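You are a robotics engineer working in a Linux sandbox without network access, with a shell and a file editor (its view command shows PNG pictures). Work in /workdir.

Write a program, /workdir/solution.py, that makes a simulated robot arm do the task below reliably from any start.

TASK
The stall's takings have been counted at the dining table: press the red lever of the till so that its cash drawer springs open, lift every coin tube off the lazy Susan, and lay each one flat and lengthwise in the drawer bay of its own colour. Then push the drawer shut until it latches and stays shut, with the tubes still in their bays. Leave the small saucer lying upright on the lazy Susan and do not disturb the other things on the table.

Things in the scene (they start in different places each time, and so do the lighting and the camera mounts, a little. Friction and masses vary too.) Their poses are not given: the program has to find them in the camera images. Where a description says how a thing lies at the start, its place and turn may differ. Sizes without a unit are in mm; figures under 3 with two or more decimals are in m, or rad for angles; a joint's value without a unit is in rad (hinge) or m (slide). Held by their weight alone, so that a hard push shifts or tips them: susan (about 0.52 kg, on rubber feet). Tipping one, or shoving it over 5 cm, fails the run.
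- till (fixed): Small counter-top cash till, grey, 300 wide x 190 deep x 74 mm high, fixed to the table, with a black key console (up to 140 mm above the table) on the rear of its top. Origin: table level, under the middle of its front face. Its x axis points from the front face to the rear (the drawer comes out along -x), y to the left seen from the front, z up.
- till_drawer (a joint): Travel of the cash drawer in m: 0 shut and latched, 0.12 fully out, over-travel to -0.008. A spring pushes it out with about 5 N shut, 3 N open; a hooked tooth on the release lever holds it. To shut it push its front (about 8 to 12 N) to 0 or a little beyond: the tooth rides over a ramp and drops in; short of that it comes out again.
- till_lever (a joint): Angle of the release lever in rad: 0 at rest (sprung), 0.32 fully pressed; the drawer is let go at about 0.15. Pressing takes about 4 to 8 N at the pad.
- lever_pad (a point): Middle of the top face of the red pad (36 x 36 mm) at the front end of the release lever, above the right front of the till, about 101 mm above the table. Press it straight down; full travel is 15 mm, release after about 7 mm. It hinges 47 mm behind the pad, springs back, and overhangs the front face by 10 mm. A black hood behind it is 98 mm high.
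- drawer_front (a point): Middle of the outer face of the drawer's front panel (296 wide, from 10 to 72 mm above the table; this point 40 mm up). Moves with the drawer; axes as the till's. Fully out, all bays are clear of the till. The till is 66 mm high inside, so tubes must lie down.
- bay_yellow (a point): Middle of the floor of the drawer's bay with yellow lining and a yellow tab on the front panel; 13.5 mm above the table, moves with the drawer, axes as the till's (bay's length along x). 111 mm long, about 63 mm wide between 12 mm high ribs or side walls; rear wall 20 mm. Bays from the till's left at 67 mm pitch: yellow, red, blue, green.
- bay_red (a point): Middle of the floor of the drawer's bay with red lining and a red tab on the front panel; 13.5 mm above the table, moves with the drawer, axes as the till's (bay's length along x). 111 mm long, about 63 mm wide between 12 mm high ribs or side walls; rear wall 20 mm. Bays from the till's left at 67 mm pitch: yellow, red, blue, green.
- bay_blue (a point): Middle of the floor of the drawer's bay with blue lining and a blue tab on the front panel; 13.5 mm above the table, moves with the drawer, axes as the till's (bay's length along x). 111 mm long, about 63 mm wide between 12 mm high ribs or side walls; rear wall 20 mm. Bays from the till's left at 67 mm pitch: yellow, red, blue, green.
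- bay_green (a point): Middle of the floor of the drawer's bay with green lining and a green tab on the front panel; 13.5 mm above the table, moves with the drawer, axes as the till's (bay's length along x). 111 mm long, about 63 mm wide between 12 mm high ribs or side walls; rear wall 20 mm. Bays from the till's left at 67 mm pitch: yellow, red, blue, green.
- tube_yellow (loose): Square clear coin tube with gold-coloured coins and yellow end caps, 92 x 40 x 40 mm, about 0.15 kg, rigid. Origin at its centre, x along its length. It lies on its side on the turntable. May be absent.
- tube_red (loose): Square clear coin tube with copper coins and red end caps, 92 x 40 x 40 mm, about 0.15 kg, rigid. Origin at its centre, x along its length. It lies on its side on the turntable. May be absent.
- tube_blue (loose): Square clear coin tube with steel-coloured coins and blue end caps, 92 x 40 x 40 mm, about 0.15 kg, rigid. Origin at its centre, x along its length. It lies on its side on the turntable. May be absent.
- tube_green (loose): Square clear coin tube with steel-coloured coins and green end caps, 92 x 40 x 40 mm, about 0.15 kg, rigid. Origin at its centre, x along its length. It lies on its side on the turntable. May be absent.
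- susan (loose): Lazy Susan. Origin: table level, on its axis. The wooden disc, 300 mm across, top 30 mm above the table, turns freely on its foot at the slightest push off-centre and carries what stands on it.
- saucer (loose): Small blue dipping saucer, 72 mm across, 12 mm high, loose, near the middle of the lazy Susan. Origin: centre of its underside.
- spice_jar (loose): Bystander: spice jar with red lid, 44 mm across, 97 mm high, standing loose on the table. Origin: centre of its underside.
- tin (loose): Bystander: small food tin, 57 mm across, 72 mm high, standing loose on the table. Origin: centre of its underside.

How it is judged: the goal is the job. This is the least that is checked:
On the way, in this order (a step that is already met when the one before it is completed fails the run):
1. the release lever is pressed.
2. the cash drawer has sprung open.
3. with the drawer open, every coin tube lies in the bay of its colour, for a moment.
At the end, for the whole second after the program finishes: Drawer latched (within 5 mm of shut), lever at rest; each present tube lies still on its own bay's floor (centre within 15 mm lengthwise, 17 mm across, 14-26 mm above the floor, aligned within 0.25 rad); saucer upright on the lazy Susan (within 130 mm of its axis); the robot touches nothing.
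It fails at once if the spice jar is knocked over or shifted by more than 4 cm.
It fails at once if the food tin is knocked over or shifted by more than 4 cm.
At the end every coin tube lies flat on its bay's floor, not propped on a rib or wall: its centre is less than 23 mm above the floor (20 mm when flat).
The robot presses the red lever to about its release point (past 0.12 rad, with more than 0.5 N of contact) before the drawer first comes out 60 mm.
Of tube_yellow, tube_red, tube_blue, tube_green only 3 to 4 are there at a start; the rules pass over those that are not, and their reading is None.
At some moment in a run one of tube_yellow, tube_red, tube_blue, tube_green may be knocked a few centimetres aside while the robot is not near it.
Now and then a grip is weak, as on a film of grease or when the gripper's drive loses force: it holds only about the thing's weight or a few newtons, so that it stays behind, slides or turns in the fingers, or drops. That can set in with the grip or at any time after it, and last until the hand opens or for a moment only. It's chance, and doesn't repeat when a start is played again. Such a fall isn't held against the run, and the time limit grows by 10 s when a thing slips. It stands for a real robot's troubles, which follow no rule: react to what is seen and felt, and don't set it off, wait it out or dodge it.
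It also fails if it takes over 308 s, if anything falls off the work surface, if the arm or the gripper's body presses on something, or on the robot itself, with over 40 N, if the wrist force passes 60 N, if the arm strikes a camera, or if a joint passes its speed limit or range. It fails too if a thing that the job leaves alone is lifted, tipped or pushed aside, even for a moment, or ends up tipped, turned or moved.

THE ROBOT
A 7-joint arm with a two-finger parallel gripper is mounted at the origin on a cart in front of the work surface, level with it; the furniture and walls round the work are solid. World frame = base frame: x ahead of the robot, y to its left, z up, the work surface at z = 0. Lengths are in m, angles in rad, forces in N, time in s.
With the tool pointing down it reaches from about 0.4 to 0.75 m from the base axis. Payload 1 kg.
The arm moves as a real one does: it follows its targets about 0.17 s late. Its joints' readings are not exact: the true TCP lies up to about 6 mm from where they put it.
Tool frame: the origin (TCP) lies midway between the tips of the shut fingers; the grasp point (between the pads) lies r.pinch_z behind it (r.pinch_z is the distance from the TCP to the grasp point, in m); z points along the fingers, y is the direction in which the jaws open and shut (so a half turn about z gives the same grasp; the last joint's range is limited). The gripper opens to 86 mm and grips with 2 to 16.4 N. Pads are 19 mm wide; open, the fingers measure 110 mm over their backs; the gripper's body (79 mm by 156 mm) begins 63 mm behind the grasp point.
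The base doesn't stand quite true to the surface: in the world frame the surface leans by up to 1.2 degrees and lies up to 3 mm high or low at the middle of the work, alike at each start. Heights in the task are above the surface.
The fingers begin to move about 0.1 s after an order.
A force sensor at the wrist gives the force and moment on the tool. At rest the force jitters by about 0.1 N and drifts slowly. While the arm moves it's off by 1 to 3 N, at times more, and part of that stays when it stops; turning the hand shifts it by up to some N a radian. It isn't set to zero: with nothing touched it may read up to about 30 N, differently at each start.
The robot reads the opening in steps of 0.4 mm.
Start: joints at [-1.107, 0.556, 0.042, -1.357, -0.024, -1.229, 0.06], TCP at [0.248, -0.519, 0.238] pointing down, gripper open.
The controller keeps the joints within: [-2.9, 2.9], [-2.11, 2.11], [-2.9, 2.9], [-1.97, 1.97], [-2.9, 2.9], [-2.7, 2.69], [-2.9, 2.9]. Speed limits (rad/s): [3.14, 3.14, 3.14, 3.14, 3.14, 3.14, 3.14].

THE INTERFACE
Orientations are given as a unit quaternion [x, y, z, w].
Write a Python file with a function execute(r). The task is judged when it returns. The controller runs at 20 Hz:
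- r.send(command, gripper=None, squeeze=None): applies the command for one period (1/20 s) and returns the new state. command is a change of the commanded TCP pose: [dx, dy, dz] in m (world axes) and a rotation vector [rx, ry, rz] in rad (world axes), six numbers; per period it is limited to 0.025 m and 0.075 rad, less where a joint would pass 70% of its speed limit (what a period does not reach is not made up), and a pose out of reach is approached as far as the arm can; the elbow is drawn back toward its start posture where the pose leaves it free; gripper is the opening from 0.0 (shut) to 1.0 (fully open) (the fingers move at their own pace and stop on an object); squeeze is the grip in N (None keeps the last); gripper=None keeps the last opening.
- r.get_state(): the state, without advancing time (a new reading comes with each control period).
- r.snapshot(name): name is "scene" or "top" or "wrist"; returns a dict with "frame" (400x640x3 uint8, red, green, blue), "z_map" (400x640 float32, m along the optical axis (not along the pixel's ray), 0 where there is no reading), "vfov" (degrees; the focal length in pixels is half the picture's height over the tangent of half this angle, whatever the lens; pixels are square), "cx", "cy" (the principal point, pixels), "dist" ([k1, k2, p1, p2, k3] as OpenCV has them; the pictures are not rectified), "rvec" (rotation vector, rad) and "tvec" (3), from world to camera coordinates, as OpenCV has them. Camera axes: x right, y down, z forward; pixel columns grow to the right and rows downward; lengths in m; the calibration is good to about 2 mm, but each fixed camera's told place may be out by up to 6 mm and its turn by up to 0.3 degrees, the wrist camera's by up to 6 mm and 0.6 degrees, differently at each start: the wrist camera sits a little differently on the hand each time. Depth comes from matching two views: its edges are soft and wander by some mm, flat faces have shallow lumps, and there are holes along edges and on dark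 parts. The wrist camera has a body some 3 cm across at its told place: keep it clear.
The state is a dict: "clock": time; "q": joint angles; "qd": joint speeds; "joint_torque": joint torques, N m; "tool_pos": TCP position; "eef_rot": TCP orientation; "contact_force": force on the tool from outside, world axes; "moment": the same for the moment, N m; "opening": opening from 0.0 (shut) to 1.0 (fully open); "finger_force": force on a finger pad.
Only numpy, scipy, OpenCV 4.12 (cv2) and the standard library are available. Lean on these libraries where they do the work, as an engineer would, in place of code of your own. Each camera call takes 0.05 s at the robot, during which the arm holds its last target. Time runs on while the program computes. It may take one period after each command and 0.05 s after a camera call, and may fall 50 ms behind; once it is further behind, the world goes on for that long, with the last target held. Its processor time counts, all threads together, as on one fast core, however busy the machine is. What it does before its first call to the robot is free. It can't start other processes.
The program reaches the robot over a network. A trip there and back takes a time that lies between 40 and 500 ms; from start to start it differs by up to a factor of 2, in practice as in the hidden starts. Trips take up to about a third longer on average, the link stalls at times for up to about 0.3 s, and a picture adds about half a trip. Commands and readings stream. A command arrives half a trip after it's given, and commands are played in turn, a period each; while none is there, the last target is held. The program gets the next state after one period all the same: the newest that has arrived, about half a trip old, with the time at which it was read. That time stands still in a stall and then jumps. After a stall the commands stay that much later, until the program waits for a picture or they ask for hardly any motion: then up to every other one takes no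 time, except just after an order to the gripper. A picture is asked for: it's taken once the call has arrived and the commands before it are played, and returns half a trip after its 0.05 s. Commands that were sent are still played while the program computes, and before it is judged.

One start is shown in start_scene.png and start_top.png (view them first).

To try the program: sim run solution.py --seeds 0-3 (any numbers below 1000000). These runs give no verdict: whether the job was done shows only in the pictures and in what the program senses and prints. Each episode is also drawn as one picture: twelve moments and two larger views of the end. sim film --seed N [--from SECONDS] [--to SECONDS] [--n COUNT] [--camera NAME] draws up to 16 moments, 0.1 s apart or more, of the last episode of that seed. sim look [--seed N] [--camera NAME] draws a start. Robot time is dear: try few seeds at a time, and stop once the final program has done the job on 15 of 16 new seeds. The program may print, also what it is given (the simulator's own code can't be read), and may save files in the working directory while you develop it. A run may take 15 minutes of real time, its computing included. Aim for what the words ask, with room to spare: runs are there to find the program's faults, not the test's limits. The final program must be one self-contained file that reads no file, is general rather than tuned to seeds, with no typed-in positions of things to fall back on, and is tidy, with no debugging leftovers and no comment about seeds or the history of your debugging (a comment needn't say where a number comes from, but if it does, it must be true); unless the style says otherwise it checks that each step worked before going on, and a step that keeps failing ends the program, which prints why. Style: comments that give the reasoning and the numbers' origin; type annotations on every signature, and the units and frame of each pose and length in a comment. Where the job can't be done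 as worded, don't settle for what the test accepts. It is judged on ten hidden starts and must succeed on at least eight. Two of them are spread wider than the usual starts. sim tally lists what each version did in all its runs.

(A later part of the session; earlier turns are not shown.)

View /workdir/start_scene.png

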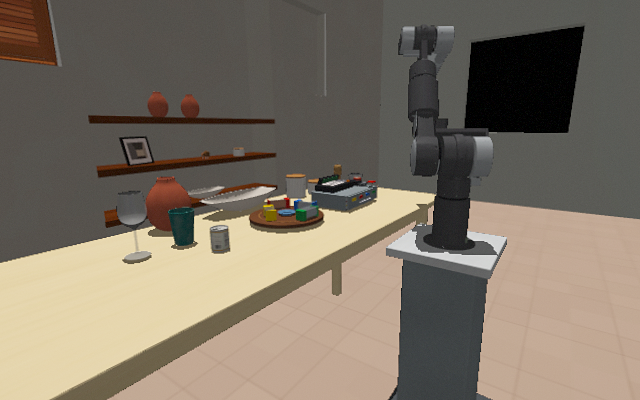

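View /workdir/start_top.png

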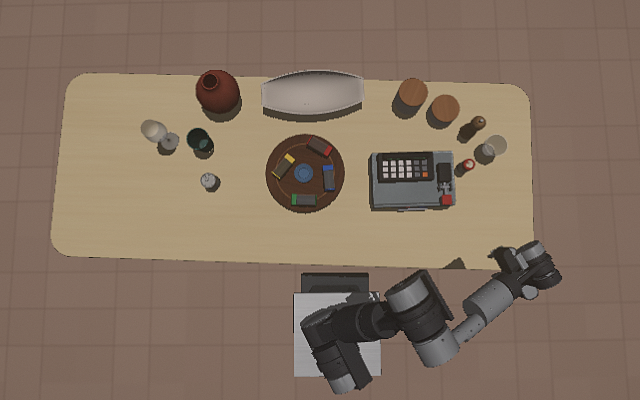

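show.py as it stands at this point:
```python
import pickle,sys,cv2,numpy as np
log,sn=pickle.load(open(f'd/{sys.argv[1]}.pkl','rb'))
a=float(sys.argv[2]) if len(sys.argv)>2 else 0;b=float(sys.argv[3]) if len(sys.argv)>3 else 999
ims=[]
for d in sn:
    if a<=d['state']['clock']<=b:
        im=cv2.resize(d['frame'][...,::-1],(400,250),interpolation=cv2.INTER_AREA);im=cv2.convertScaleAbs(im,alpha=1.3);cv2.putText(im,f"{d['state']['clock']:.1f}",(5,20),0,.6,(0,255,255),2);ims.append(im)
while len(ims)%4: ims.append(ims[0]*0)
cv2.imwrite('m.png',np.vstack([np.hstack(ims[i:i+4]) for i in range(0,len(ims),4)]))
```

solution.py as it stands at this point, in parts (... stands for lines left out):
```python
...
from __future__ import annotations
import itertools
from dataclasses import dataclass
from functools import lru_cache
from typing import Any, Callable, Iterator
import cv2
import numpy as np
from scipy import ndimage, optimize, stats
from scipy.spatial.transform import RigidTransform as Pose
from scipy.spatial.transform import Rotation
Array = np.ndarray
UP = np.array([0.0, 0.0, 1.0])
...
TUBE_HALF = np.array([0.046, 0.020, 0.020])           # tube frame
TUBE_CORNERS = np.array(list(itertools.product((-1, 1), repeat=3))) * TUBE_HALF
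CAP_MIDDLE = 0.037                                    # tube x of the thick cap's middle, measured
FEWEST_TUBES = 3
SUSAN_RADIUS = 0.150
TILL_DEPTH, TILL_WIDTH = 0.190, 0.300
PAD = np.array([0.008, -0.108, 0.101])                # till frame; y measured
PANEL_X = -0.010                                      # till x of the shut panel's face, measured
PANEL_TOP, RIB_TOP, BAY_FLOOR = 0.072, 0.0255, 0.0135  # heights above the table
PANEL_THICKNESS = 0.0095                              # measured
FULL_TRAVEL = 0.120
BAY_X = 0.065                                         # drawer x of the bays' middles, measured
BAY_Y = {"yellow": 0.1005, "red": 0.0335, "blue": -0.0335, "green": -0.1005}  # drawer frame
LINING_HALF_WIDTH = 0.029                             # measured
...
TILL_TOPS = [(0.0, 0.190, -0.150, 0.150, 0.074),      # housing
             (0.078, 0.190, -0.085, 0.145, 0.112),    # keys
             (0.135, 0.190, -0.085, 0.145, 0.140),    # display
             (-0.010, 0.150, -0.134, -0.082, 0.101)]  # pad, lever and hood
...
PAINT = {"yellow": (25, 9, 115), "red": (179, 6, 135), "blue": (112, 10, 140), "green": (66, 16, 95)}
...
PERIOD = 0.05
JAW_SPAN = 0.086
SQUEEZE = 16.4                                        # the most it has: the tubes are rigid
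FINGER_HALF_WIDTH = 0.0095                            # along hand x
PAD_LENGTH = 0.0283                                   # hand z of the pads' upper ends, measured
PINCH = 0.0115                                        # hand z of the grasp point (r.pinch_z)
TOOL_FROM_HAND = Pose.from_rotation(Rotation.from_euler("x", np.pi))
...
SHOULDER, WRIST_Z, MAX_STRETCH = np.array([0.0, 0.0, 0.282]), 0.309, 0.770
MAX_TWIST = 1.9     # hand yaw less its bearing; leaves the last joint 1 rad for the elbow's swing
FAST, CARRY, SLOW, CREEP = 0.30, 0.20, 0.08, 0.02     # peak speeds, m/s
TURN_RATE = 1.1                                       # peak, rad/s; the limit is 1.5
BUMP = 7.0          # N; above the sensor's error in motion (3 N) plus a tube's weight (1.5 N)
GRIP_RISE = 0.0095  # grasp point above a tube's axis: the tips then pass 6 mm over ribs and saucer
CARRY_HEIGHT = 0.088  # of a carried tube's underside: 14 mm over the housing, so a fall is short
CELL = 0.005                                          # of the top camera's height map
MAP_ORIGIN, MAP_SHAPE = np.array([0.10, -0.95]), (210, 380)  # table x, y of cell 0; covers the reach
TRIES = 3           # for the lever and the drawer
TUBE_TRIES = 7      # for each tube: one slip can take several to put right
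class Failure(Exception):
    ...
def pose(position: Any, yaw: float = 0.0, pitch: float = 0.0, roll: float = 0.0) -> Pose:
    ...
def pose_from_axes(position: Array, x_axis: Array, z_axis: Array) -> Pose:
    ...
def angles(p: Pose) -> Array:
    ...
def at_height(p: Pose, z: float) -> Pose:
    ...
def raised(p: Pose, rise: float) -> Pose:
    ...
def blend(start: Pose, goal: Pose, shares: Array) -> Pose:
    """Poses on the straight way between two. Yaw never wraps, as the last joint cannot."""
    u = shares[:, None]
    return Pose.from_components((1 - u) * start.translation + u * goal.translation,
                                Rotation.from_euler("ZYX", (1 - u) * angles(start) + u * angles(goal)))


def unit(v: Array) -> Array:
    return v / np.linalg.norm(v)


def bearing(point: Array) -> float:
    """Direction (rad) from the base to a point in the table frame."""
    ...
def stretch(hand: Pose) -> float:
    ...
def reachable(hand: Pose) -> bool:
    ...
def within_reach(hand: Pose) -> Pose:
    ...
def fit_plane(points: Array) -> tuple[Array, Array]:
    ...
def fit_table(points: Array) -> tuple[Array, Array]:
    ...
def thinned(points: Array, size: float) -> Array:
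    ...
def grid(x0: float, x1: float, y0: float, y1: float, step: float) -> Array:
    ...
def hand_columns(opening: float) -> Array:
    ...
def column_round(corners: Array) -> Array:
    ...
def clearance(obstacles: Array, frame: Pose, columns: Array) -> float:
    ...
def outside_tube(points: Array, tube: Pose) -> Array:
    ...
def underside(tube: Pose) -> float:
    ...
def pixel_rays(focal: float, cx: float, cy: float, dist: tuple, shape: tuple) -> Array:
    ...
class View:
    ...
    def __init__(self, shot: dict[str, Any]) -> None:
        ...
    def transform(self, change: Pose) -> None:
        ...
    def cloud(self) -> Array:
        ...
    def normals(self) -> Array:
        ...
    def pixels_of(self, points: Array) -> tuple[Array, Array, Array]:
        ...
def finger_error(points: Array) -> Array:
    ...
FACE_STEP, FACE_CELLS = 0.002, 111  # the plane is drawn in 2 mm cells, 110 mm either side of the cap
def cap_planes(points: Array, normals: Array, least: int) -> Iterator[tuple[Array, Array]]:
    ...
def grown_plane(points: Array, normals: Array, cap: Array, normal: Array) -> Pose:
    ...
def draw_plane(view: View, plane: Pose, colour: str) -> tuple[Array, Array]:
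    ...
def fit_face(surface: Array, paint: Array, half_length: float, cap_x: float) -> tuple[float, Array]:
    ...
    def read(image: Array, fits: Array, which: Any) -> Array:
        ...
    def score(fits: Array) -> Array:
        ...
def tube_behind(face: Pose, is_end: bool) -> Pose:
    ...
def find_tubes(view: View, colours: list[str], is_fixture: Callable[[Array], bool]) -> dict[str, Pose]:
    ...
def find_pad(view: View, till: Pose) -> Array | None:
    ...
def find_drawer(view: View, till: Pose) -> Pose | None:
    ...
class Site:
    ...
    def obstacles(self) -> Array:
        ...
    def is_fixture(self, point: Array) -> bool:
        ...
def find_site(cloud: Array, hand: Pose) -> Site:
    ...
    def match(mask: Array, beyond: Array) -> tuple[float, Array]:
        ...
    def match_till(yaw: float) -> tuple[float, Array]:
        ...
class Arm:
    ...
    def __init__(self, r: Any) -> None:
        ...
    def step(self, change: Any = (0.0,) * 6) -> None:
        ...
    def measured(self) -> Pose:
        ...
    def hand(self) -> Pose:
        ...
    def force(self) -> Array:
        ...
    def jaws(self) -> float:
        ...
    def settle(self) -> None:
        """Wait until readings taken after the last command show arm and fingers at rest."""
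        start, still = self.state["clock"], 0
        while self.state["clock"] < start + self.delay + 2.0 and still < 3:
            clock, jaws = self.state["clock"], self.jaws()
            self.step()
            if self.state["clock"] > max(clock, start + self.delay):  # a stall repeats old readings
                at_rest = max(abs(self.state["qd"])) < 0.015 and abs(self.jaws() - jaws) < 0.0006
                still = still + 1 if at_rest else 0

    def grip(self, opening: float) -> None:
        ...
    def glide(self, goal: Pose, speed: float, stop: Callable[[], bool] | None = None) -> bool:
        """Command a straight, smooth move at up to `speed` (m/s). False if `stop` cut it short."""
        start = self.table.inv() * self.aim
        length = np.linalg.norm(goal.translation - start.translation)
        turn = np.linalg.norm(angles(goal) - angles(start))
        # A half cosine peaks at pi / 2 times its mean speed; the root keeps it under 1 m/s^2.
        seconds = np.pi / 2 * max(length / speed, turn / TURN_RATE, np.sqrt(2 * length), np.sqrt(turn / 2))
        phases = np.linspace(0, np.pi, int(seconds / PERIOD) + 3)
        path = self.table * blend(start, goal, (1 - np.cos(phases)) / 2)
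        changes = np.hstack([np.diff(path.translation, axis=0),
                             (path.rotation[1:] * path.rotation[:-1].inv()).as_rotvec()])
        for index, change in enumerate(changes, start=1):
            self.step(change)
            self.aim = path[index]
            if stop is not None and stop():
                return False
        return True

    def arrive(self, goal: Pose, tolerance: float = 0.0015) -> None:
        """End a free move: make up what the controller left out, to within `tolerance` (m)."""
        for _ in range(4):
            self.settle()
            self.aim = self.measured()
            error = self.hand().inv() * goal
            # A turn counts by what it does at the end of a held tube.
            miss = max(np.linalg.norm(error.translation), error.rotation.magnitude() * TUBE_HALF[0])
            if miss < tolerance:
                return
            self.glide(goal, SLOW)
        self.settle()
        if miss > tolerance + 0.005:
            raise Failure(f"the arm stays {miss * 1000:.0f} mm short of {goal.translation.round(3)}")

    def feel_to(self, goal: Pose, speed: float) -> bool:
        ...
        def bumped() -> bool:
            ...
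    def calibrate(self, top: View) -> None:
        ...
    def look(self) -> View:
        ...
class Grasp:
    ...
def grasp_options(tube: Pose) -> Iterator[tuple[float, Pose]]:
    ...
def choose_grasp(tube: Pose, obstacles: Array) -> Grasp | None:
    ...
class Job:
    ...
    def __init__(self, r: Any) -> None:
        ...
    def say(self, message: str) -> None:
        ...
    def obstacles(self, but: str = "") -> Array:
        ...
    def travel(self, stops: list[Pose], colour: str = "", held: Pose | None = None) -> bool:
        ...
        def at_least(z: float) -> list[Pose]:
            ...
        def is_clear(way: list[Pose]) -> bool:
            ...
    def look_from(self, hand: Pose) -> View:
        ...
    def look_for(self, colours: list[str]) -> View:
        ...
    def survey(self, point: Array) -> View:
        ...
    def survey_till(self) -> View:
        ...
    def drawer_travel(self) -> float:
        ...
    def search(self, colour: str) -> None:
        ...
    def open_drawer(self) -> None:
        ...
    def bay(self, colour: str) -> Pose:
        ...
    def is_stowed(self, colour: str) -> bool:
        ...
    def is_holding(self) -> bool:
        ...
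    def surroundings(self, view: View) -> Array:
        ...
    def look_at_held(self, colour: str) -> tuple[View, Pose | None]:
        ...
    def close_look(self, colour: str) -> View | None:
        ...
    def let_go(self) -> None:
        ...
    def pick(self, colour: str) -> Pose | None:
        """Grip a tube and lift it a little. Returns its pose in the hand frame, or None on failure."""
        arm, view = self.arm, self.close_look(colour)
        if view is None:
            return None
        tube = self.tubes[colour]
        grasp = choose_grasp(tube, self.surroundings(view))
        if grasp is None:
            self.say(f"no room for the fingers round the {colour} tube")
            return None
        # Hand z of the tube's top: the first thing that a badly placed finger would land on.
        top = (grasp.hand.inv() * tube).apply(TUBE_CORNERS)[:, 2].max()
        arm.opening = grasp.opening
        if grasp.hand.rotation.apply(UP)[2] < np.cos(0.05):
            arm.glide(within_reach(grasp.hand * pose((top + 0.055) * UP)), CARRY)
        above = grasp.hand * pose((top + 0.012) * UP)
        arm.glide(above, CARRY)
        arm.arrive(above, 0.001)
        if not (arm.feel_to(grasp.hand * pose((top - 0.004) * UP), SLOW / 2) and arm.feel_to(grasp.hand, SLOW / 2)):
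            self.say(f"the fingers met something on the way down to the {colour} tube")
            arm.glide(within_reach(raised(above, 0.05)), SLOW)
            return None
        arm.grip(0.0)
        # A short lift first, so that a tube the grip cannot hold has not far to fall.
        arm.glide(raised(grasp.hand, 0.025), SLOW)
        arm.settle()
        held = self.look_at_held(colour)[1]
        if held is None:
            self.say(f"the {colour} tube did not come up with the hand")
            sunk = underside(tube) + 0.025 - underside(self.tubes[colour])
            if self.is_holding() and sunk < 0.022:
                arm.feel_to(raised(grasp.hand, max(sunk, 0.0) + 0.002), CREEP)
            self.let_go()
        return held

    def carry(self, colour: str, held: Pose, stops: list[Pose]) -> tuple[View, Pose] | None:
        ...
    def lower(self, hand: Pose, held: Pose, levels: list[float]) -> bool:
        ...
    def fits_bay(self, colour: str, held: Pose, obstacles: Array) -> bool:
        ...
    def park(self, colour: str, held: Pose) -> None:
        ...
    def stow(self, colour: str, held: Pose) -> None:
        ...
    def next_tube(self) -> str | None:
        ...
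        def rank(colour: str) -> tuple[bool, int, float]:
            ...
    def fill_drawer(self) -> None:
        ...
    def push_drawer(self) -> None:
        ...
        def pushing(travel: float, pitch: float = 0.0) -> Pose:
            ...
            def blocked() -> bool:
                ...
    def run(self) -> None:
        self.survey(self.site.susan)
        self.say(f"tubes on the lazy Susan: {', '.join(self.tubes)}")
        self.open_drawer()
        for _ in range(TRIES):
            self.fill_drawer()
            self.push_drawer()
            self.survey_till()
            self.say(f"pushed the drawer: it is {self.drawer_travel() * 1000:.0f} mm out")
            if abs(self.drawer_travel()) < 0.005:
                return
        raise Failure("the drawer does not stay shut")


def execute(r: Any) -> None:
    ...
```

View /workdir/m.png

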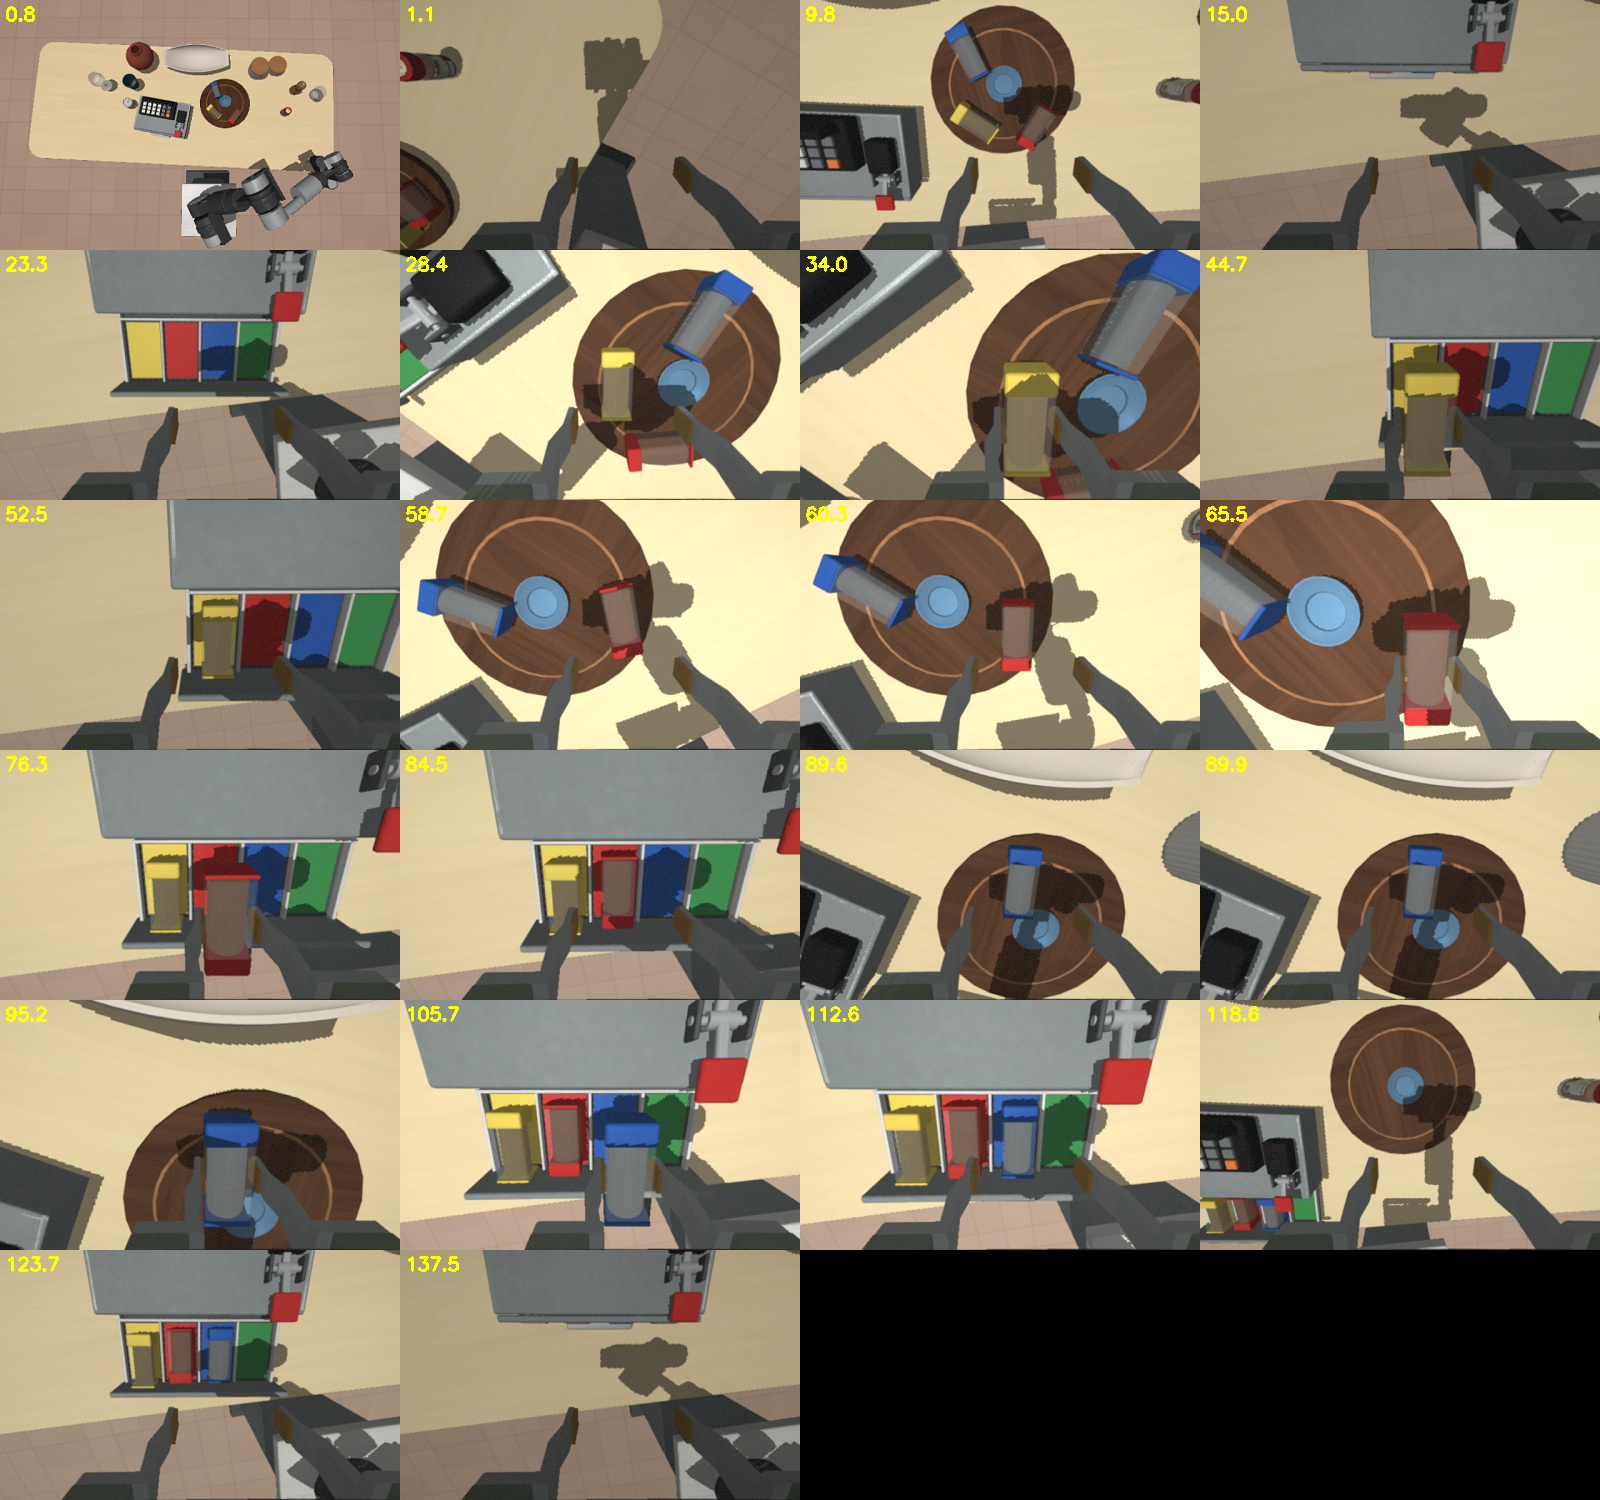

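```bash
cd /workdir; cat > rep.py <<'E'
import pickle,sys,time,numpy as np,solution as S
from solution import *
np.set_printoptions(precision=3,suppress=True,linewidth=200)
class Fake:
    def snapshot(s,n): return s.d
    def get_state(s): return s.d['state']
log,sn=pickle.load(open(f'd/{sys.argv[1]}.pkl','rb'))
a=Arm.__new__(Arm);a.r=Fake();w=[d for d in sn if d['name']=='wrist'];a.r.d=w[0];a.state=w[0]['state']
top=View(sn[0]);a.calibrate(top);site=find_site(a.table.inv().apply(top.cloud()),a.hand())
V={}
lo=float(sys.argv[2]) if len(sys.argv)>2 else 0;hi=float(sys.argv[3]) if len(sys.argv)>3 else 999
for d in w[1:]:
    if not lo<=d['state']['clock']<=hi: continue
    a.r.d=d;v=a.look();T=find_tubes(v,list(BAY_Y),site.is_fixture);V[round(d['state']['clock'],1)]=(v,T,a.hand())
    print(round(d['state']['clock'],1),*[f"{c[0]} {p.translation} {np.array([angles(p)[0]%np.pi,*angles(p)[1:]]).round(2)}" for c,p in T.items()])
E
python3 rep.py d2d53; sim film --seed 0 --from 33 --to 66 --n 16 --camera top
```

```text
9.8 y [ 0.571 -0.031  0.05 ] [ 0.81 -0.01  0.01] r [ 0.545 -0.151  0.05 ] [ 2.48 -0.    0.  ] b [ 0.7   -0.043  0.05 ] [ 0.33 -0.01  0.  ]
15.0
23.3
28.4 y [ 0.572 -0.03   0.05 ] [ 0.82 -0.01  0.01] r [ 0.545 -0.15   0.05 ] [ 2.5 -0.   0. ] b [ 0.7  -0.04  0.05] [ 0.33 -0.01 -0.  ]
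34.0 y [ 0.572 -0.03   0.075] [ 0.82 -0.01  0.  ] b [ 0.693 -0.032  0.05 ] [ 0.44 -0.01 -0.  ]
44.7 y [0.406 0.397 0.108] [ 2.97  0.   -0.02]
52.5 y [0.406 0.397 0.033] [ 2.96 -0.01 -0.  ]
58.7 r [ 0.557 -0.168  0.05 ] [ 2.69 -0.01 -0.  ] b [ 0.687 -0.031  0.05 ] [ 0.52 -0.   -0.  ]
60.3 r [ 0.558 -0.168  0.05 ] [ 2.69 -0.01  0.  ] b [ 0.687 -0.031  0.05 ] [ 0.53 -0.01  0.  ]
65.5 r [ 0.558 -0.169  0.074] [ 2.69 -0.01 -0.  ]
76.3 y [0.397 0.396 0.033] [ 2.95 -0.01  0.  ] r [0.394 0.331 0.109] [2.97 0.   0.  ]
84.5 y [0.398 0.396 0.033] [ 2.95 -0.    0.  ] r [0.394 0.331 0.033] [ 2.96 -0.   -0.  ]
89.6 b [ 0.706 -0.047  0.05 ] [ 0.24 -0.01 -0.  ]
89.9 b [ 0.705 -0.047  0.05 ] [ 0.24 -0.01  0.  ]
95.2 b [ 0.706 -0.046  0.074] [ 0.25 -0.01  0.  ]
105.7 y [0.396 0.394 0.033] [ 2.95 -0.    0.  ] r [0.394 0.329 0.033] [ 2.97 -0.    0.  ] b [0.383 0.265 0.109] [ 2.96 -0.   -0.01]
112.6 y [0.396 0.394 0.033] [ 2.96 -0.    0.  ] b [0.383 0.264 0.033] [ 2.96 -0.   -0.  ]
118.6 y [0.397 0.391 0.033] [ 2.94 -0.    0.  ] r [0.394 0.326 0.033] [2.96 0.   0.  ] b [0.383 0.26  0.033] [ 2.97 -0.   -0.  ]
123.7 y [0.396 0.395 0.033] [ 2.95 -0.    0.  ] r [0.394 0.33  0.033] [ 2.96  0.   -0.  ] b [0.382 0.265 0.033] [ 2.96 -0.   -0.  ]
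137.5
picture: /workdir/pics/part_0_0.png
```

```bash
cd /workdir; python3 - <<'E'
s=open('solution.py').read()
def rep(a,b):
    global s
    assert s.count(a)==1,(s.count(a),a)
    s=s.replace(a,b)
rep('''        """Wait until readings taken after the last command show arm and fingers at rest."""
        start, still = self.state["clock"], 0
        while self.state["clock"] < start + self.delay + 2.0 and still < 3:
            clock, jaws = self.state["clock"], self.jaws()
            self.step()
            if self.state["clock"] > max(clock, start + self.delay):  # a stall repeats old readings
                at_rest = max(abs(self.state["qd"])) < 0.015 and abs(self.jaws() - jaws) < 0.0006
                still = still + 1 if at_rest else 0
''','''        """Wait until readings taken after the last command show hand and fingers at rest.

        The joints' speeds would not do: the elbow goes on drifting while the hand stands still.
        """
        start, still = self.state["clock"], 0
        while self.state["clock"] < start + self.delay + 2.0 and still < 3:
            clock, jaws, hand = self.state["clock"], self.jaws(), self.measured()
            self.step()
            if self.state["clock"] > max(clock, start + self.delay):  # a stall repeats old readings
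                at_rest = separation(hand, self.measured()) < 0.0002 and abs(self.jaws() - jaws) < 0.0006
                still = still + 1 if at_rest else 0
''')
rep('''def unit(v: Array)''','''def separation(a: Pose, b: Pose) -> float:
    """How far apart two poses are (m); a turn counts by what it does at the end of a tube."""
    error = a.inv() * b
    return max(float(np.linalg.norm(error.translation)), error.rotation.magnitude() * TUBE_HALF[0])


def unit(v: Array)''')
rep('''            error = self.hand().inv() * goal
            # A turn counts by what it does at the end of a held tube.
            miss = max(np.linalg.norm(error.translation), error.rotation.magnitude() * TUBE_HALF[0])
''','''            miss = separation(self.hand(), goal)
''')
rep('''        # A half cosine peaks at pi / 2 times its mean speed; the root keeps it under 1 m/s^2.
        seconds = np.pi / 2 * max(length / speed, turn / TURN_RATE, np.sqrt(2 * length), np.sqrt(turn / 2))
''','''        # A half cosine peaks at pi / 2 times its mean speed. The roots slow the short moves, so that
        # full speed takes a third of a second at the least: a jerk throws the TCP some mm off its line.
        cruise = max(length / speed, turn / TURN_RATE)
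        seconds = np.pi / 2 * max(cruise, np.sqrt(2 / 3 * cruise))
''')
rep("The roots slow the short moves","The root slows the short moves")
rep('''        arm.grip(0.0)
        # A short lift first, so that a tube the grip cannot hold has not far to fall.
''','''        # Any sideways nudge sets the disc turning, so the jaws close and the tube leaves it gently.
        for opening in np.arange(grasp.opening, 2 * TUBE_HALF[1] - 0.004, -0.0015):
            arm.opening = opening
            arm.step()
        arm.grip(0.0)
        arm.glide(raised(grasp.hand, 0.004), CREEP / 2)
        # A short lift first, so that a tube the grip cannot hold has not far to fall.
''')
rep("""            if abs(self.drawer_travel()) < 0.005:
""","""            if self.drawer_travel() < 0.007:  # a shut one reads up to 3 mm; unlatched, it runs right out
""")
open('solution.py','w').write(s)
E
cat solution.py harness.txt > dev.py; time sim run dev.py --seeds 1-4
```

```text
seed 1: ran (93.0 s, 2.02 s of it while the program computed)
  peaks (forces smoothed over 0.04 s; joint_speed as a share of its limit): {'wrist_N': 12.57, 'joint_speed': 0.37}
  printed:
    cam [-2.1  3.7  1.2] delay 0.34 till [ 0.53 -0.25  0.  ] 0.0 susan [0.455 0.24  0.   ]
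       7.8 s  tubes on the lazy Susan: red, green
      21.5 s  pressed the lever: the drawer is 120 mm out
        grasp [0.439 0.313 0.05 ] [-0.77  0.    0.  ] hand [-0.77  0.    0.  ] shift 0 open 60 gap 10.0 stretch 0.544
        held (array([ 0.4, -0.4,  2.1]), np.float64(-0.007)) 40.1 16.4
        held (array([ 0.6, -0.6,  2.2]), np.float64(-0.006)) 40.1 16.4
      52.1 s  the green tube is in its bay
        grasp [0.513 0.304 0.05 ] [ 2.6  -0.01 -0.  ] hand [-0.54  0.01  0.  ] shift 0 open 60 gap 10.0 stretch 0.602
        held (array([ 0.6, -0.5,  2.7]), np.float64(-0.003)) 40.1 16.4
        held (array([ 0.3, -0.5,  2.8]), np.float64(-0.002)) 40.1 16.4
      82.5 s  the red tube is in its bay
    Gave up: only 2 tubes were found.
    log d2d53
seed 2: ran (166.68 s, 3.39 s of it while the program computed)
  peaks (forces smoothed over 0.04 s; joint_speed as a share of its limit): {'wrist_N': 11.98, 'joint_speed': 0.47}
  printed:
    cam [-4.2 -1.3  0.1] delay 0.32 till [0.441 0.178 0.   ] -0.14 susan [ 0.45 -0.25  0.  ]
       6.1 s  tubes on the lazy Susan: yellow, red, blue, green
      18.7 s  pressed the lever: the drawer is 120 mm out
        grasp [ 0.387 -0.32   0.05 ] [-1.31 -0.01 -0.  ] hand [-1.31 -0.01 -0.  ] shift 0 open 60 gap 10.0 stretch 0.507
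        held (array([ 0.8, -0.4,  3.4]), np.float64(-0.003)) 40.1 16.4
        held (array([ 0.4, -0. ,  3.4]), np.float64(-0.006)) 40.1 16.4
      52.0 s  the yellow tube is in its bay
        grasp [ 0.529 -0.203  0.05 ] [ 2.64 -0.01  0.  ] hand [-0.5   0.01 -0.  ] shift 0 open 60 gap 10.0 stretch 0.573
        held (array([ 0.7, -0.4,  2.7]), np.float64(-0.002)) 40.1 16.4
        held (array([ 0.7, -0.4,  2.7]), np.float64(-0.004)) 40.1 16.4
      83.1 s  the red tube is in its bay
        grasp [ 0.508 -0.318  0.05 ] [ 0.51 -0.01  0.  ] hand [ 0.51 -0.01  0.  ] shift 0 open 60 gap 10.0 stretch 0.603
        held (array([ 0.5, -0.1,  2.7]), np.float64(-0.001)) 40.1 16.4
        held (array([ 0.1, -0.1,  2.9]), np.float64(0.005)) 40.1 16.3
     113.5 s  the blue tube is in its bay
        grasp [ 0.364 -0.158  0.05 ] [-2.06 -0.01 -0.  ] hand [1.08 0.01 0.  ] shift 0 open 60 gap 10.0 stretch 0.404
        held (array([-0.5, -0.4,  2.1]), np.float64(-0.002)) 40.1 16.4
        held (array([-0.6, -0.4,  2.2]), np.float64(0.009)) 40.1 16.4
     142.0 s  the green tube is in its bay
        in bay yellow [ 0.4 -2.4 -0.4] -0.0 [-0.002  0.001]
        in bay red [-0.6 -0.  -0.4] -0.011 [-0.001 -0.   ]
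        in bay blue [-0.2  1.1 -0.4] -0.004 [-0.001  0.   ]
        in bay green [-0.3  2.2 -0.4] 0.001 [-0.005  0.002]
     165.1 s  pushed the drawer: it is 2 mm out
    Done: the tubes are in their bays and the drawer is latched.
    log d2d53
seed 3: ran (155.43 s, 3.55 s of it while the program computed)
  peaks (forces smoothed over 0.04 s; joint_speed as a share of its limit): {'wrist_N': 12.54, 'joint_speed': 0.27}
  printed:
    cam [ 1.  -0.5  3.3] delay 0.29 till [ 0.575 -0.21   0.   ] 0.0 susan [0.59  0.125 0.   ]
       7.3 s  tubes on the lazy Susan: yellow, red, blue, green
      19.4 s  pressed the lever: the drawer is 119 mm out
        grasp [0.624 0.209 0.05 ] [ 0.34 -0.01  0.  ] hand [ 0.34 -0.01  0.  ] shift 0 open 60 gap 10.0 stretch 0.661
        held (array([ 0.9, -0.2,  2.1]), np.float64(-0.002)) 40.1 16.4
        held (array([ 1.8, -0.6,  2.3]), np.float64(-0.005)) 40.1 16.4
      47.5 s  the green tube is in its bay
        grasp [0.556 0.043 0.05 ] [-0.5  -0.01 -0.  ] hand [-0.5  -0.01 -0.  ] shift 0 open 60 gap 10.0 stretch 0.561
        held (array([-0.2,  0.2,  1.9]), np.float64(-0.001)) 40.1 16.4
        held (array([ 0.8, -0.4,  2. ]), np.float64(0.0)) 40.1 16.4
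      76.8 s  the blue tube is in its bay
        grasp [0.701 0.122 0.05 ] [ 1.64 -0.01 -0.  ] hand [ 1.64 -0.01 -0.  ] shift 0 open 60 gap 10.0 stretch 0.715
        held (array([ 0.3, -0.3,  2.2]), np.float64(-0.001)) 40.1 16.4
        held (array([ 0.6, -0.3,  2.3]), np.float64(0.005)) 40.1 16.4
     105.3 s  the red tube is in its bay
        grasp [0.5   0.161 0.05 ] [-2.01 -0.01  0.  ] hand [ 1.14  0.01 -0.  ] shift 0 open 60 gap 10.0 stretch 0.532
        held (array([ 1. , -0.1,  2.2]), np.float64(-0.003)) 40.1 16.4
        held (array([ 1. , -0.4,  2.2]), np.float64(-0.003)) 40.1 16.4
     131.5 s  the yellow tube is in its bay
        in bay yellow [ 0.4 -1.6 -0.5] -0.021 [-0.003 -0.001]
        in bay red [-0.9 -0.4 -0.6] 0.006 [-0.005 -0.001]
        in bay blue [-0.6  0.  -0.5] -0.021 [-0.007  0.   ]
        in bay green [-6.3 12.7 -0.5] -0.021 [-0.006  0.   ]
     153.9 s  pushed the drawer: it is 1 mm out
    Done: the tubes are in their bays and the drawer is latched.
    log d2d53
seed 4: ran (135.05 s, 2.84 s of it while the program computed)
  peaks (forces smoothed over 0.04 s; joint_speed as a share of its limit): {'wrist_N': 12.79, 'joint_speed': 0.38}
  printed:
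    cam [ 1.4 -0.3 -4.2] delay 0.32 till [0.541 0.208 0.   ] -0.14 susan [ 0.455 -0.285  0.   ]
       6.3 s  tubes on the lazy Susan: yellow, red, green
      19.6 s  pressed the lever: the drawer is 119 mm out
        grasp [ 0.392 -0.234  0.05 ] [ 0.62 -0.    0.01] hand [ 0.62 -0.    0.01] shift 0 open 60 gap 10.0 stretch 0.465
        held (array([ 0.9, -0.3,  2.5]), np.float64(-0.007)) 40.1 16.4
        held (array([ 1.1, -0.5,  2.8]), np.float64(-0.003)) 40.1 16.4
      48.8 s  the yellow tube is in its bay
        grasp [ 0.503 -0.203  0.05 ] [ 2.66 -0.01  0.  ] hand [-0.48  0.01 -0.  ] shift 0 open 60 gap 10.0 stretch 0.549
        held (array([ 1. , -0.2,  2.2]), np.float64(-0.003)) 40.1 16.4
        held (array([ 1.2, -0.4,  2.4]), np.float64(-0.004)) 40.1 16.4
      78.0 s  the red tube is in its bay
        grasp [ 0.513 -0.335  0.05 ] [ 1.04 -0.01  0.  ] hand [-2.1   0.01 -0.  ] shift 0 open 60 gap 5.9 stretch 0.618
        held (array([ 0.1, -0.2,  3.2]), np.float64(-0.002)) 40.1 16.3
        held (array([ 0.2, -0.4,  3.3]), np.float64(0.008)) 40.1 16.3
     109.0 s  the green tube is in its bay
        in bay yellow [-0.6 -2.  -0.4] -0.002 [-0.002  0.001]
        in bay red [-1.1 -0.9 -0.3] -0.005 [-0.004  0.002]
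        in bay green [-1.7  0.8 -0.4] -0.001 [-0.007  0.   ]
     133.5 s  pushed the drawer: it is 0 mm out
    Done: the tubes are in their bays and the drawer is latched.
    log d2d53
seed 1 drawn, picture: /workdir/pics/film_9_1.png
seed 2 drawn, picture: /workdir/pics/film_9_2.png
seed 3 drawn, picture: /workdir/pics/film_9_3.png
seed 4 drawn, picture: /workdir/pics/film_9_4.png
4 run

real	2m24.288s
user	0m0.042s
sys	0m0.001s
```

```bash
cd /workdir; sed -i "s/str(round(snaps\[0\]\['vfov'\],3))/str(np.round(snaps[0]['tvec'],4))/" harness.txt; python3 rep.py d2d53 0 30; python3 show.py d2d53
```

View /workdir/pics/film_9_4.png

View /workdir/pics/film_9_1.png

```text
6.1 y [ 0.388 -0.319  0.05 ] [ 1.83 -0.01 -0.01] r [ 0.528 -0.204  0.05 ] [ 2.64 -0.01 -0.01] b [ 0.505 -0.319  0.05 ] [ 0.49 -0.01 -0.01] g [ 0.394 -0.191  0.05 ] [ 1.05 -0.   -0.  ]
9.6
18.7
23.1 y [ 0.387 -0.32   0.05 ] [ 1.84 -0.01 -0.  ] r [ 0.527 -0.206  0.05 ] [ 2.64 -0.   -0.01] b [ 0.505 -0.321  0.05 ] [ 0.48 -0.   -0.01] g [ 0.394 -0.193  0.05 ] [ 1.07 -0.   -0.  ]
```

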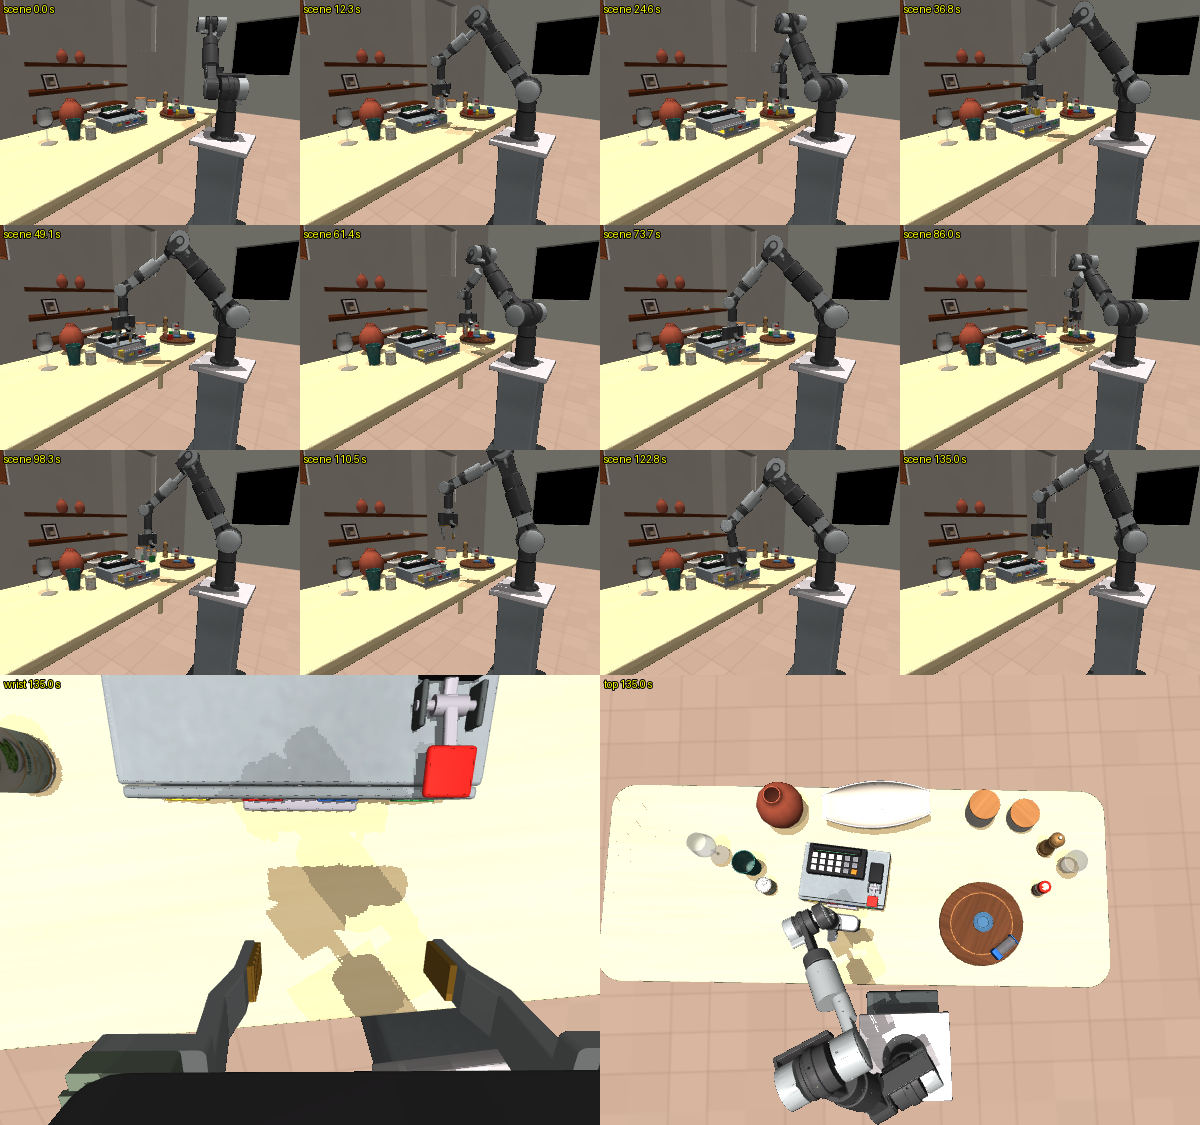

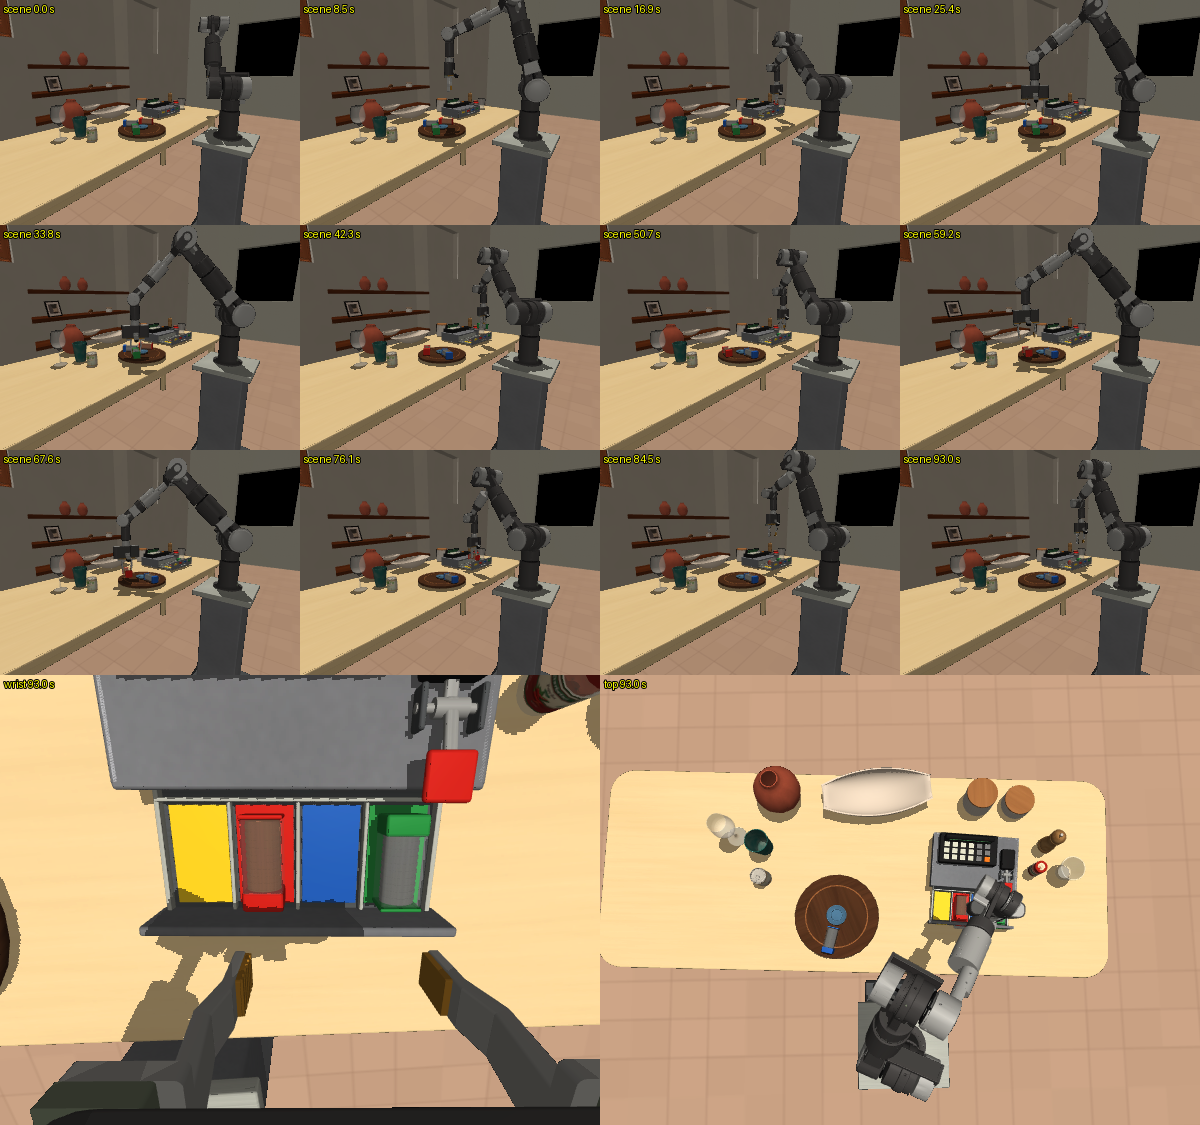

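```bash
cd /workdir; python3 rep.py d2d53 28 145 | cut -c1-220; cat solution.py > lk.py; cat >> lk.py <<'E'
def _run(self):
    self.survey(self.site.susan); print(list(self.tubes))
Job.run=_run
E
cat harness.txt >> lk.py; sim run lk.py --seeds 1,4,5,6,7,9,10,11 | grep -vE "peaks|printed|Done|drawn"
```

```text
32.8 y [ 0.387 -0.321  0.076] [ 1.84 -0.01 -0.  ] b [ 0.505 -0.321  0.05 ] [ 0.49 -0.   -0.01]
42.0 y [0.396 0.283 0.109] [ 2.98 -0.    0.01]
52.0 y [0.397 0.283 0.033] [ 2.98 -0.01  0.  ]
57.0 r [ 0.53  -0.203  0.05 ] [ 2.64 -0.01  0.  ] b [ 0.506 -0.318  0.05 ] [ 0.49 -0.   -0.  ] g [ 0.368 -0.157  0.05 ] [ 1.07 -0.   -0.  ]
65.3 r [ 0.53  -0.203  0.075] [ 2.64 -0.    0.  ] b [ 0.508 -0.317  0.05 ] [ 0.51 -0.01  0.  ]
73.5 y [0.397 0.281 0.033] [ 2.97 -0.01  0.  ] r [0.386 0.217 0.109] [2.99 0.   0.  ]
83.1 y [0.397 0.281 0.033] [ 2.97 -0.    0.  ] r [0.386 0.217 0.033] [ 2.98 -0.    0.  ]
88.2 b [ 0.508 -0.318  0.05 ] [ 0.51 -0.01 -0.  ] g [ 0.367 -0.159  0.05 ] [ 1.09 -0.01 -0.01]
88.6 b [ 0.508 -0.318  0.05 ] [ 0.51 -0.01  0.  ] g [ 0.367 -0.159  0.05 ] [ 1.09 -0.01 -0.  ]
96.9 b [ 0.508 -0.318  0.075] [ 0.51 -0.01  0.  ] g [ 0.368 -0.16   0.05 ] [ 1.06 -0.01 -0.  ]
105.1 y [0.397 0.279 0.033] [ 2.97 -0.01  0.  ] r [0.386 0.215 0.033] [ 2.97 -0.    0.  ] b [0.375 0.15  0.109] [ 2.98  0.01 -0.01]
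113.5 y [0.398 0.279 0.033] [ 2.97 -0.01  0.  ] b [0.377 0.15  0.033] [ 2.98 -0.   -0.  ]
117.3 g [ 0.364 -0.158  0.05 ] [ 1.07 -0.    0.  ]
119.0 g [ 0.364 -0.158  0.05 ] [ 1.08 -0.01 -0.  ]
127.3 g [ 0.364 -0.158  0.075] [ 1.08 -0.    0.  ]
133.4 y [0.398 0.278 0.033] [ 2.98 -0.    0.  ] r [0.387 0.213 0.033] [2.98 0.   0.  ] b [0.376 0.149 0.033] [ 2.97 -0.   -0.  ] g [0.366 0.085 0.109] [ 2.98 -0.01  0.  ]
142.0 y [0.398 0.278 0.033] [ 2.97 -0.01  0.  ] r [0.387 0.213 0.033] [2.97 0.   0.  ] b [0.377 0.149 0.033] [ 2.98 -0.   -0.  ] g [0.366 0.084 0.033] [ 2.98 -0.    0.  ]
seed 1: ran (9.27 s, 0.57 s of it while the program computed)
    cam [-2.   3.7  1.4] delay 0.34 till [ 0.53 -0.25  0.  ] 0.0 susan [0.455 0.24  0.   ]
    ['red', 'green']
    log 94cb6
seed 4: ran (7.8 s, 0.55 s of it while the program computed)
    cam [ 1.4 -0.4 -4.1] delay 0.32 till [0.541 0.208 0.   ] -0.14 susan [ 0.455 -0.285  0.   ]
    ['yellow', 'red', 'green']
    log 21f0d
seed 5: ran (9.42 s, 0.56 s of it while the program computed)
    cam [ 4.4 -1.9 -2.1] delay 0.3 till [ 0.415 -0.245  0.   ] 0.0 susan [0.55 0.24 0.  ]
    ['yellow', 'red', 'blue', 'green']
    log e0e5c
seed 6: ran (7.17 s, 0.56 s of it while the program computed)
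    cam [ 0.2 -2.1  4.6] delay 0.29 till [0.53  0.125 0.   ] 0.0 susan [ 0.51 -0.31  0.  ]
    ['yellow', 'red', 'blue', 'green']
    log c7287
seed 7: ran (8.87 s, 0.53 s of it while the program computed)
    cam [0.3 0.9 2. ] delay 0.28 till [ 0.555 -0.245  0.   ] 0.0 susan [0.54 0.21 0.  ]
    ['red', 'blue', 'green']
    log b3f77
seed 9: ran (9.02 s, 0.46 s of it while the program computed)
    cam [ 0.3 -3.2  2. ] delay 0.29 till [ 0.53  -0.134  0.   ] 0.1 susan [0.47  0.275 0.   ]
    ['yellow', 'red']
    log 2194b
seed 10: ran (7.26 s, 0.63 s of it while the program computed)
    cam [-3.2  3.2 -2.7] delay 0.28 till [0.455 0.174 0.   ] -0.1 susan [ 0.555 -0.26   0.   ]
    ['yellow', 'red', 'blue', 'green']
    log e0424
seed 11: ran (7.37 s, 0.58 s of it while the program computed)
    cam [-4.6 -2.2 -1.4] delay 0.26 till [0.471 0.296 0.   ] -0.17 susan [ 0.52 -0.24  0.  ]
    ['yellow', 'blue', 'green']
    log f8067
8 run
```

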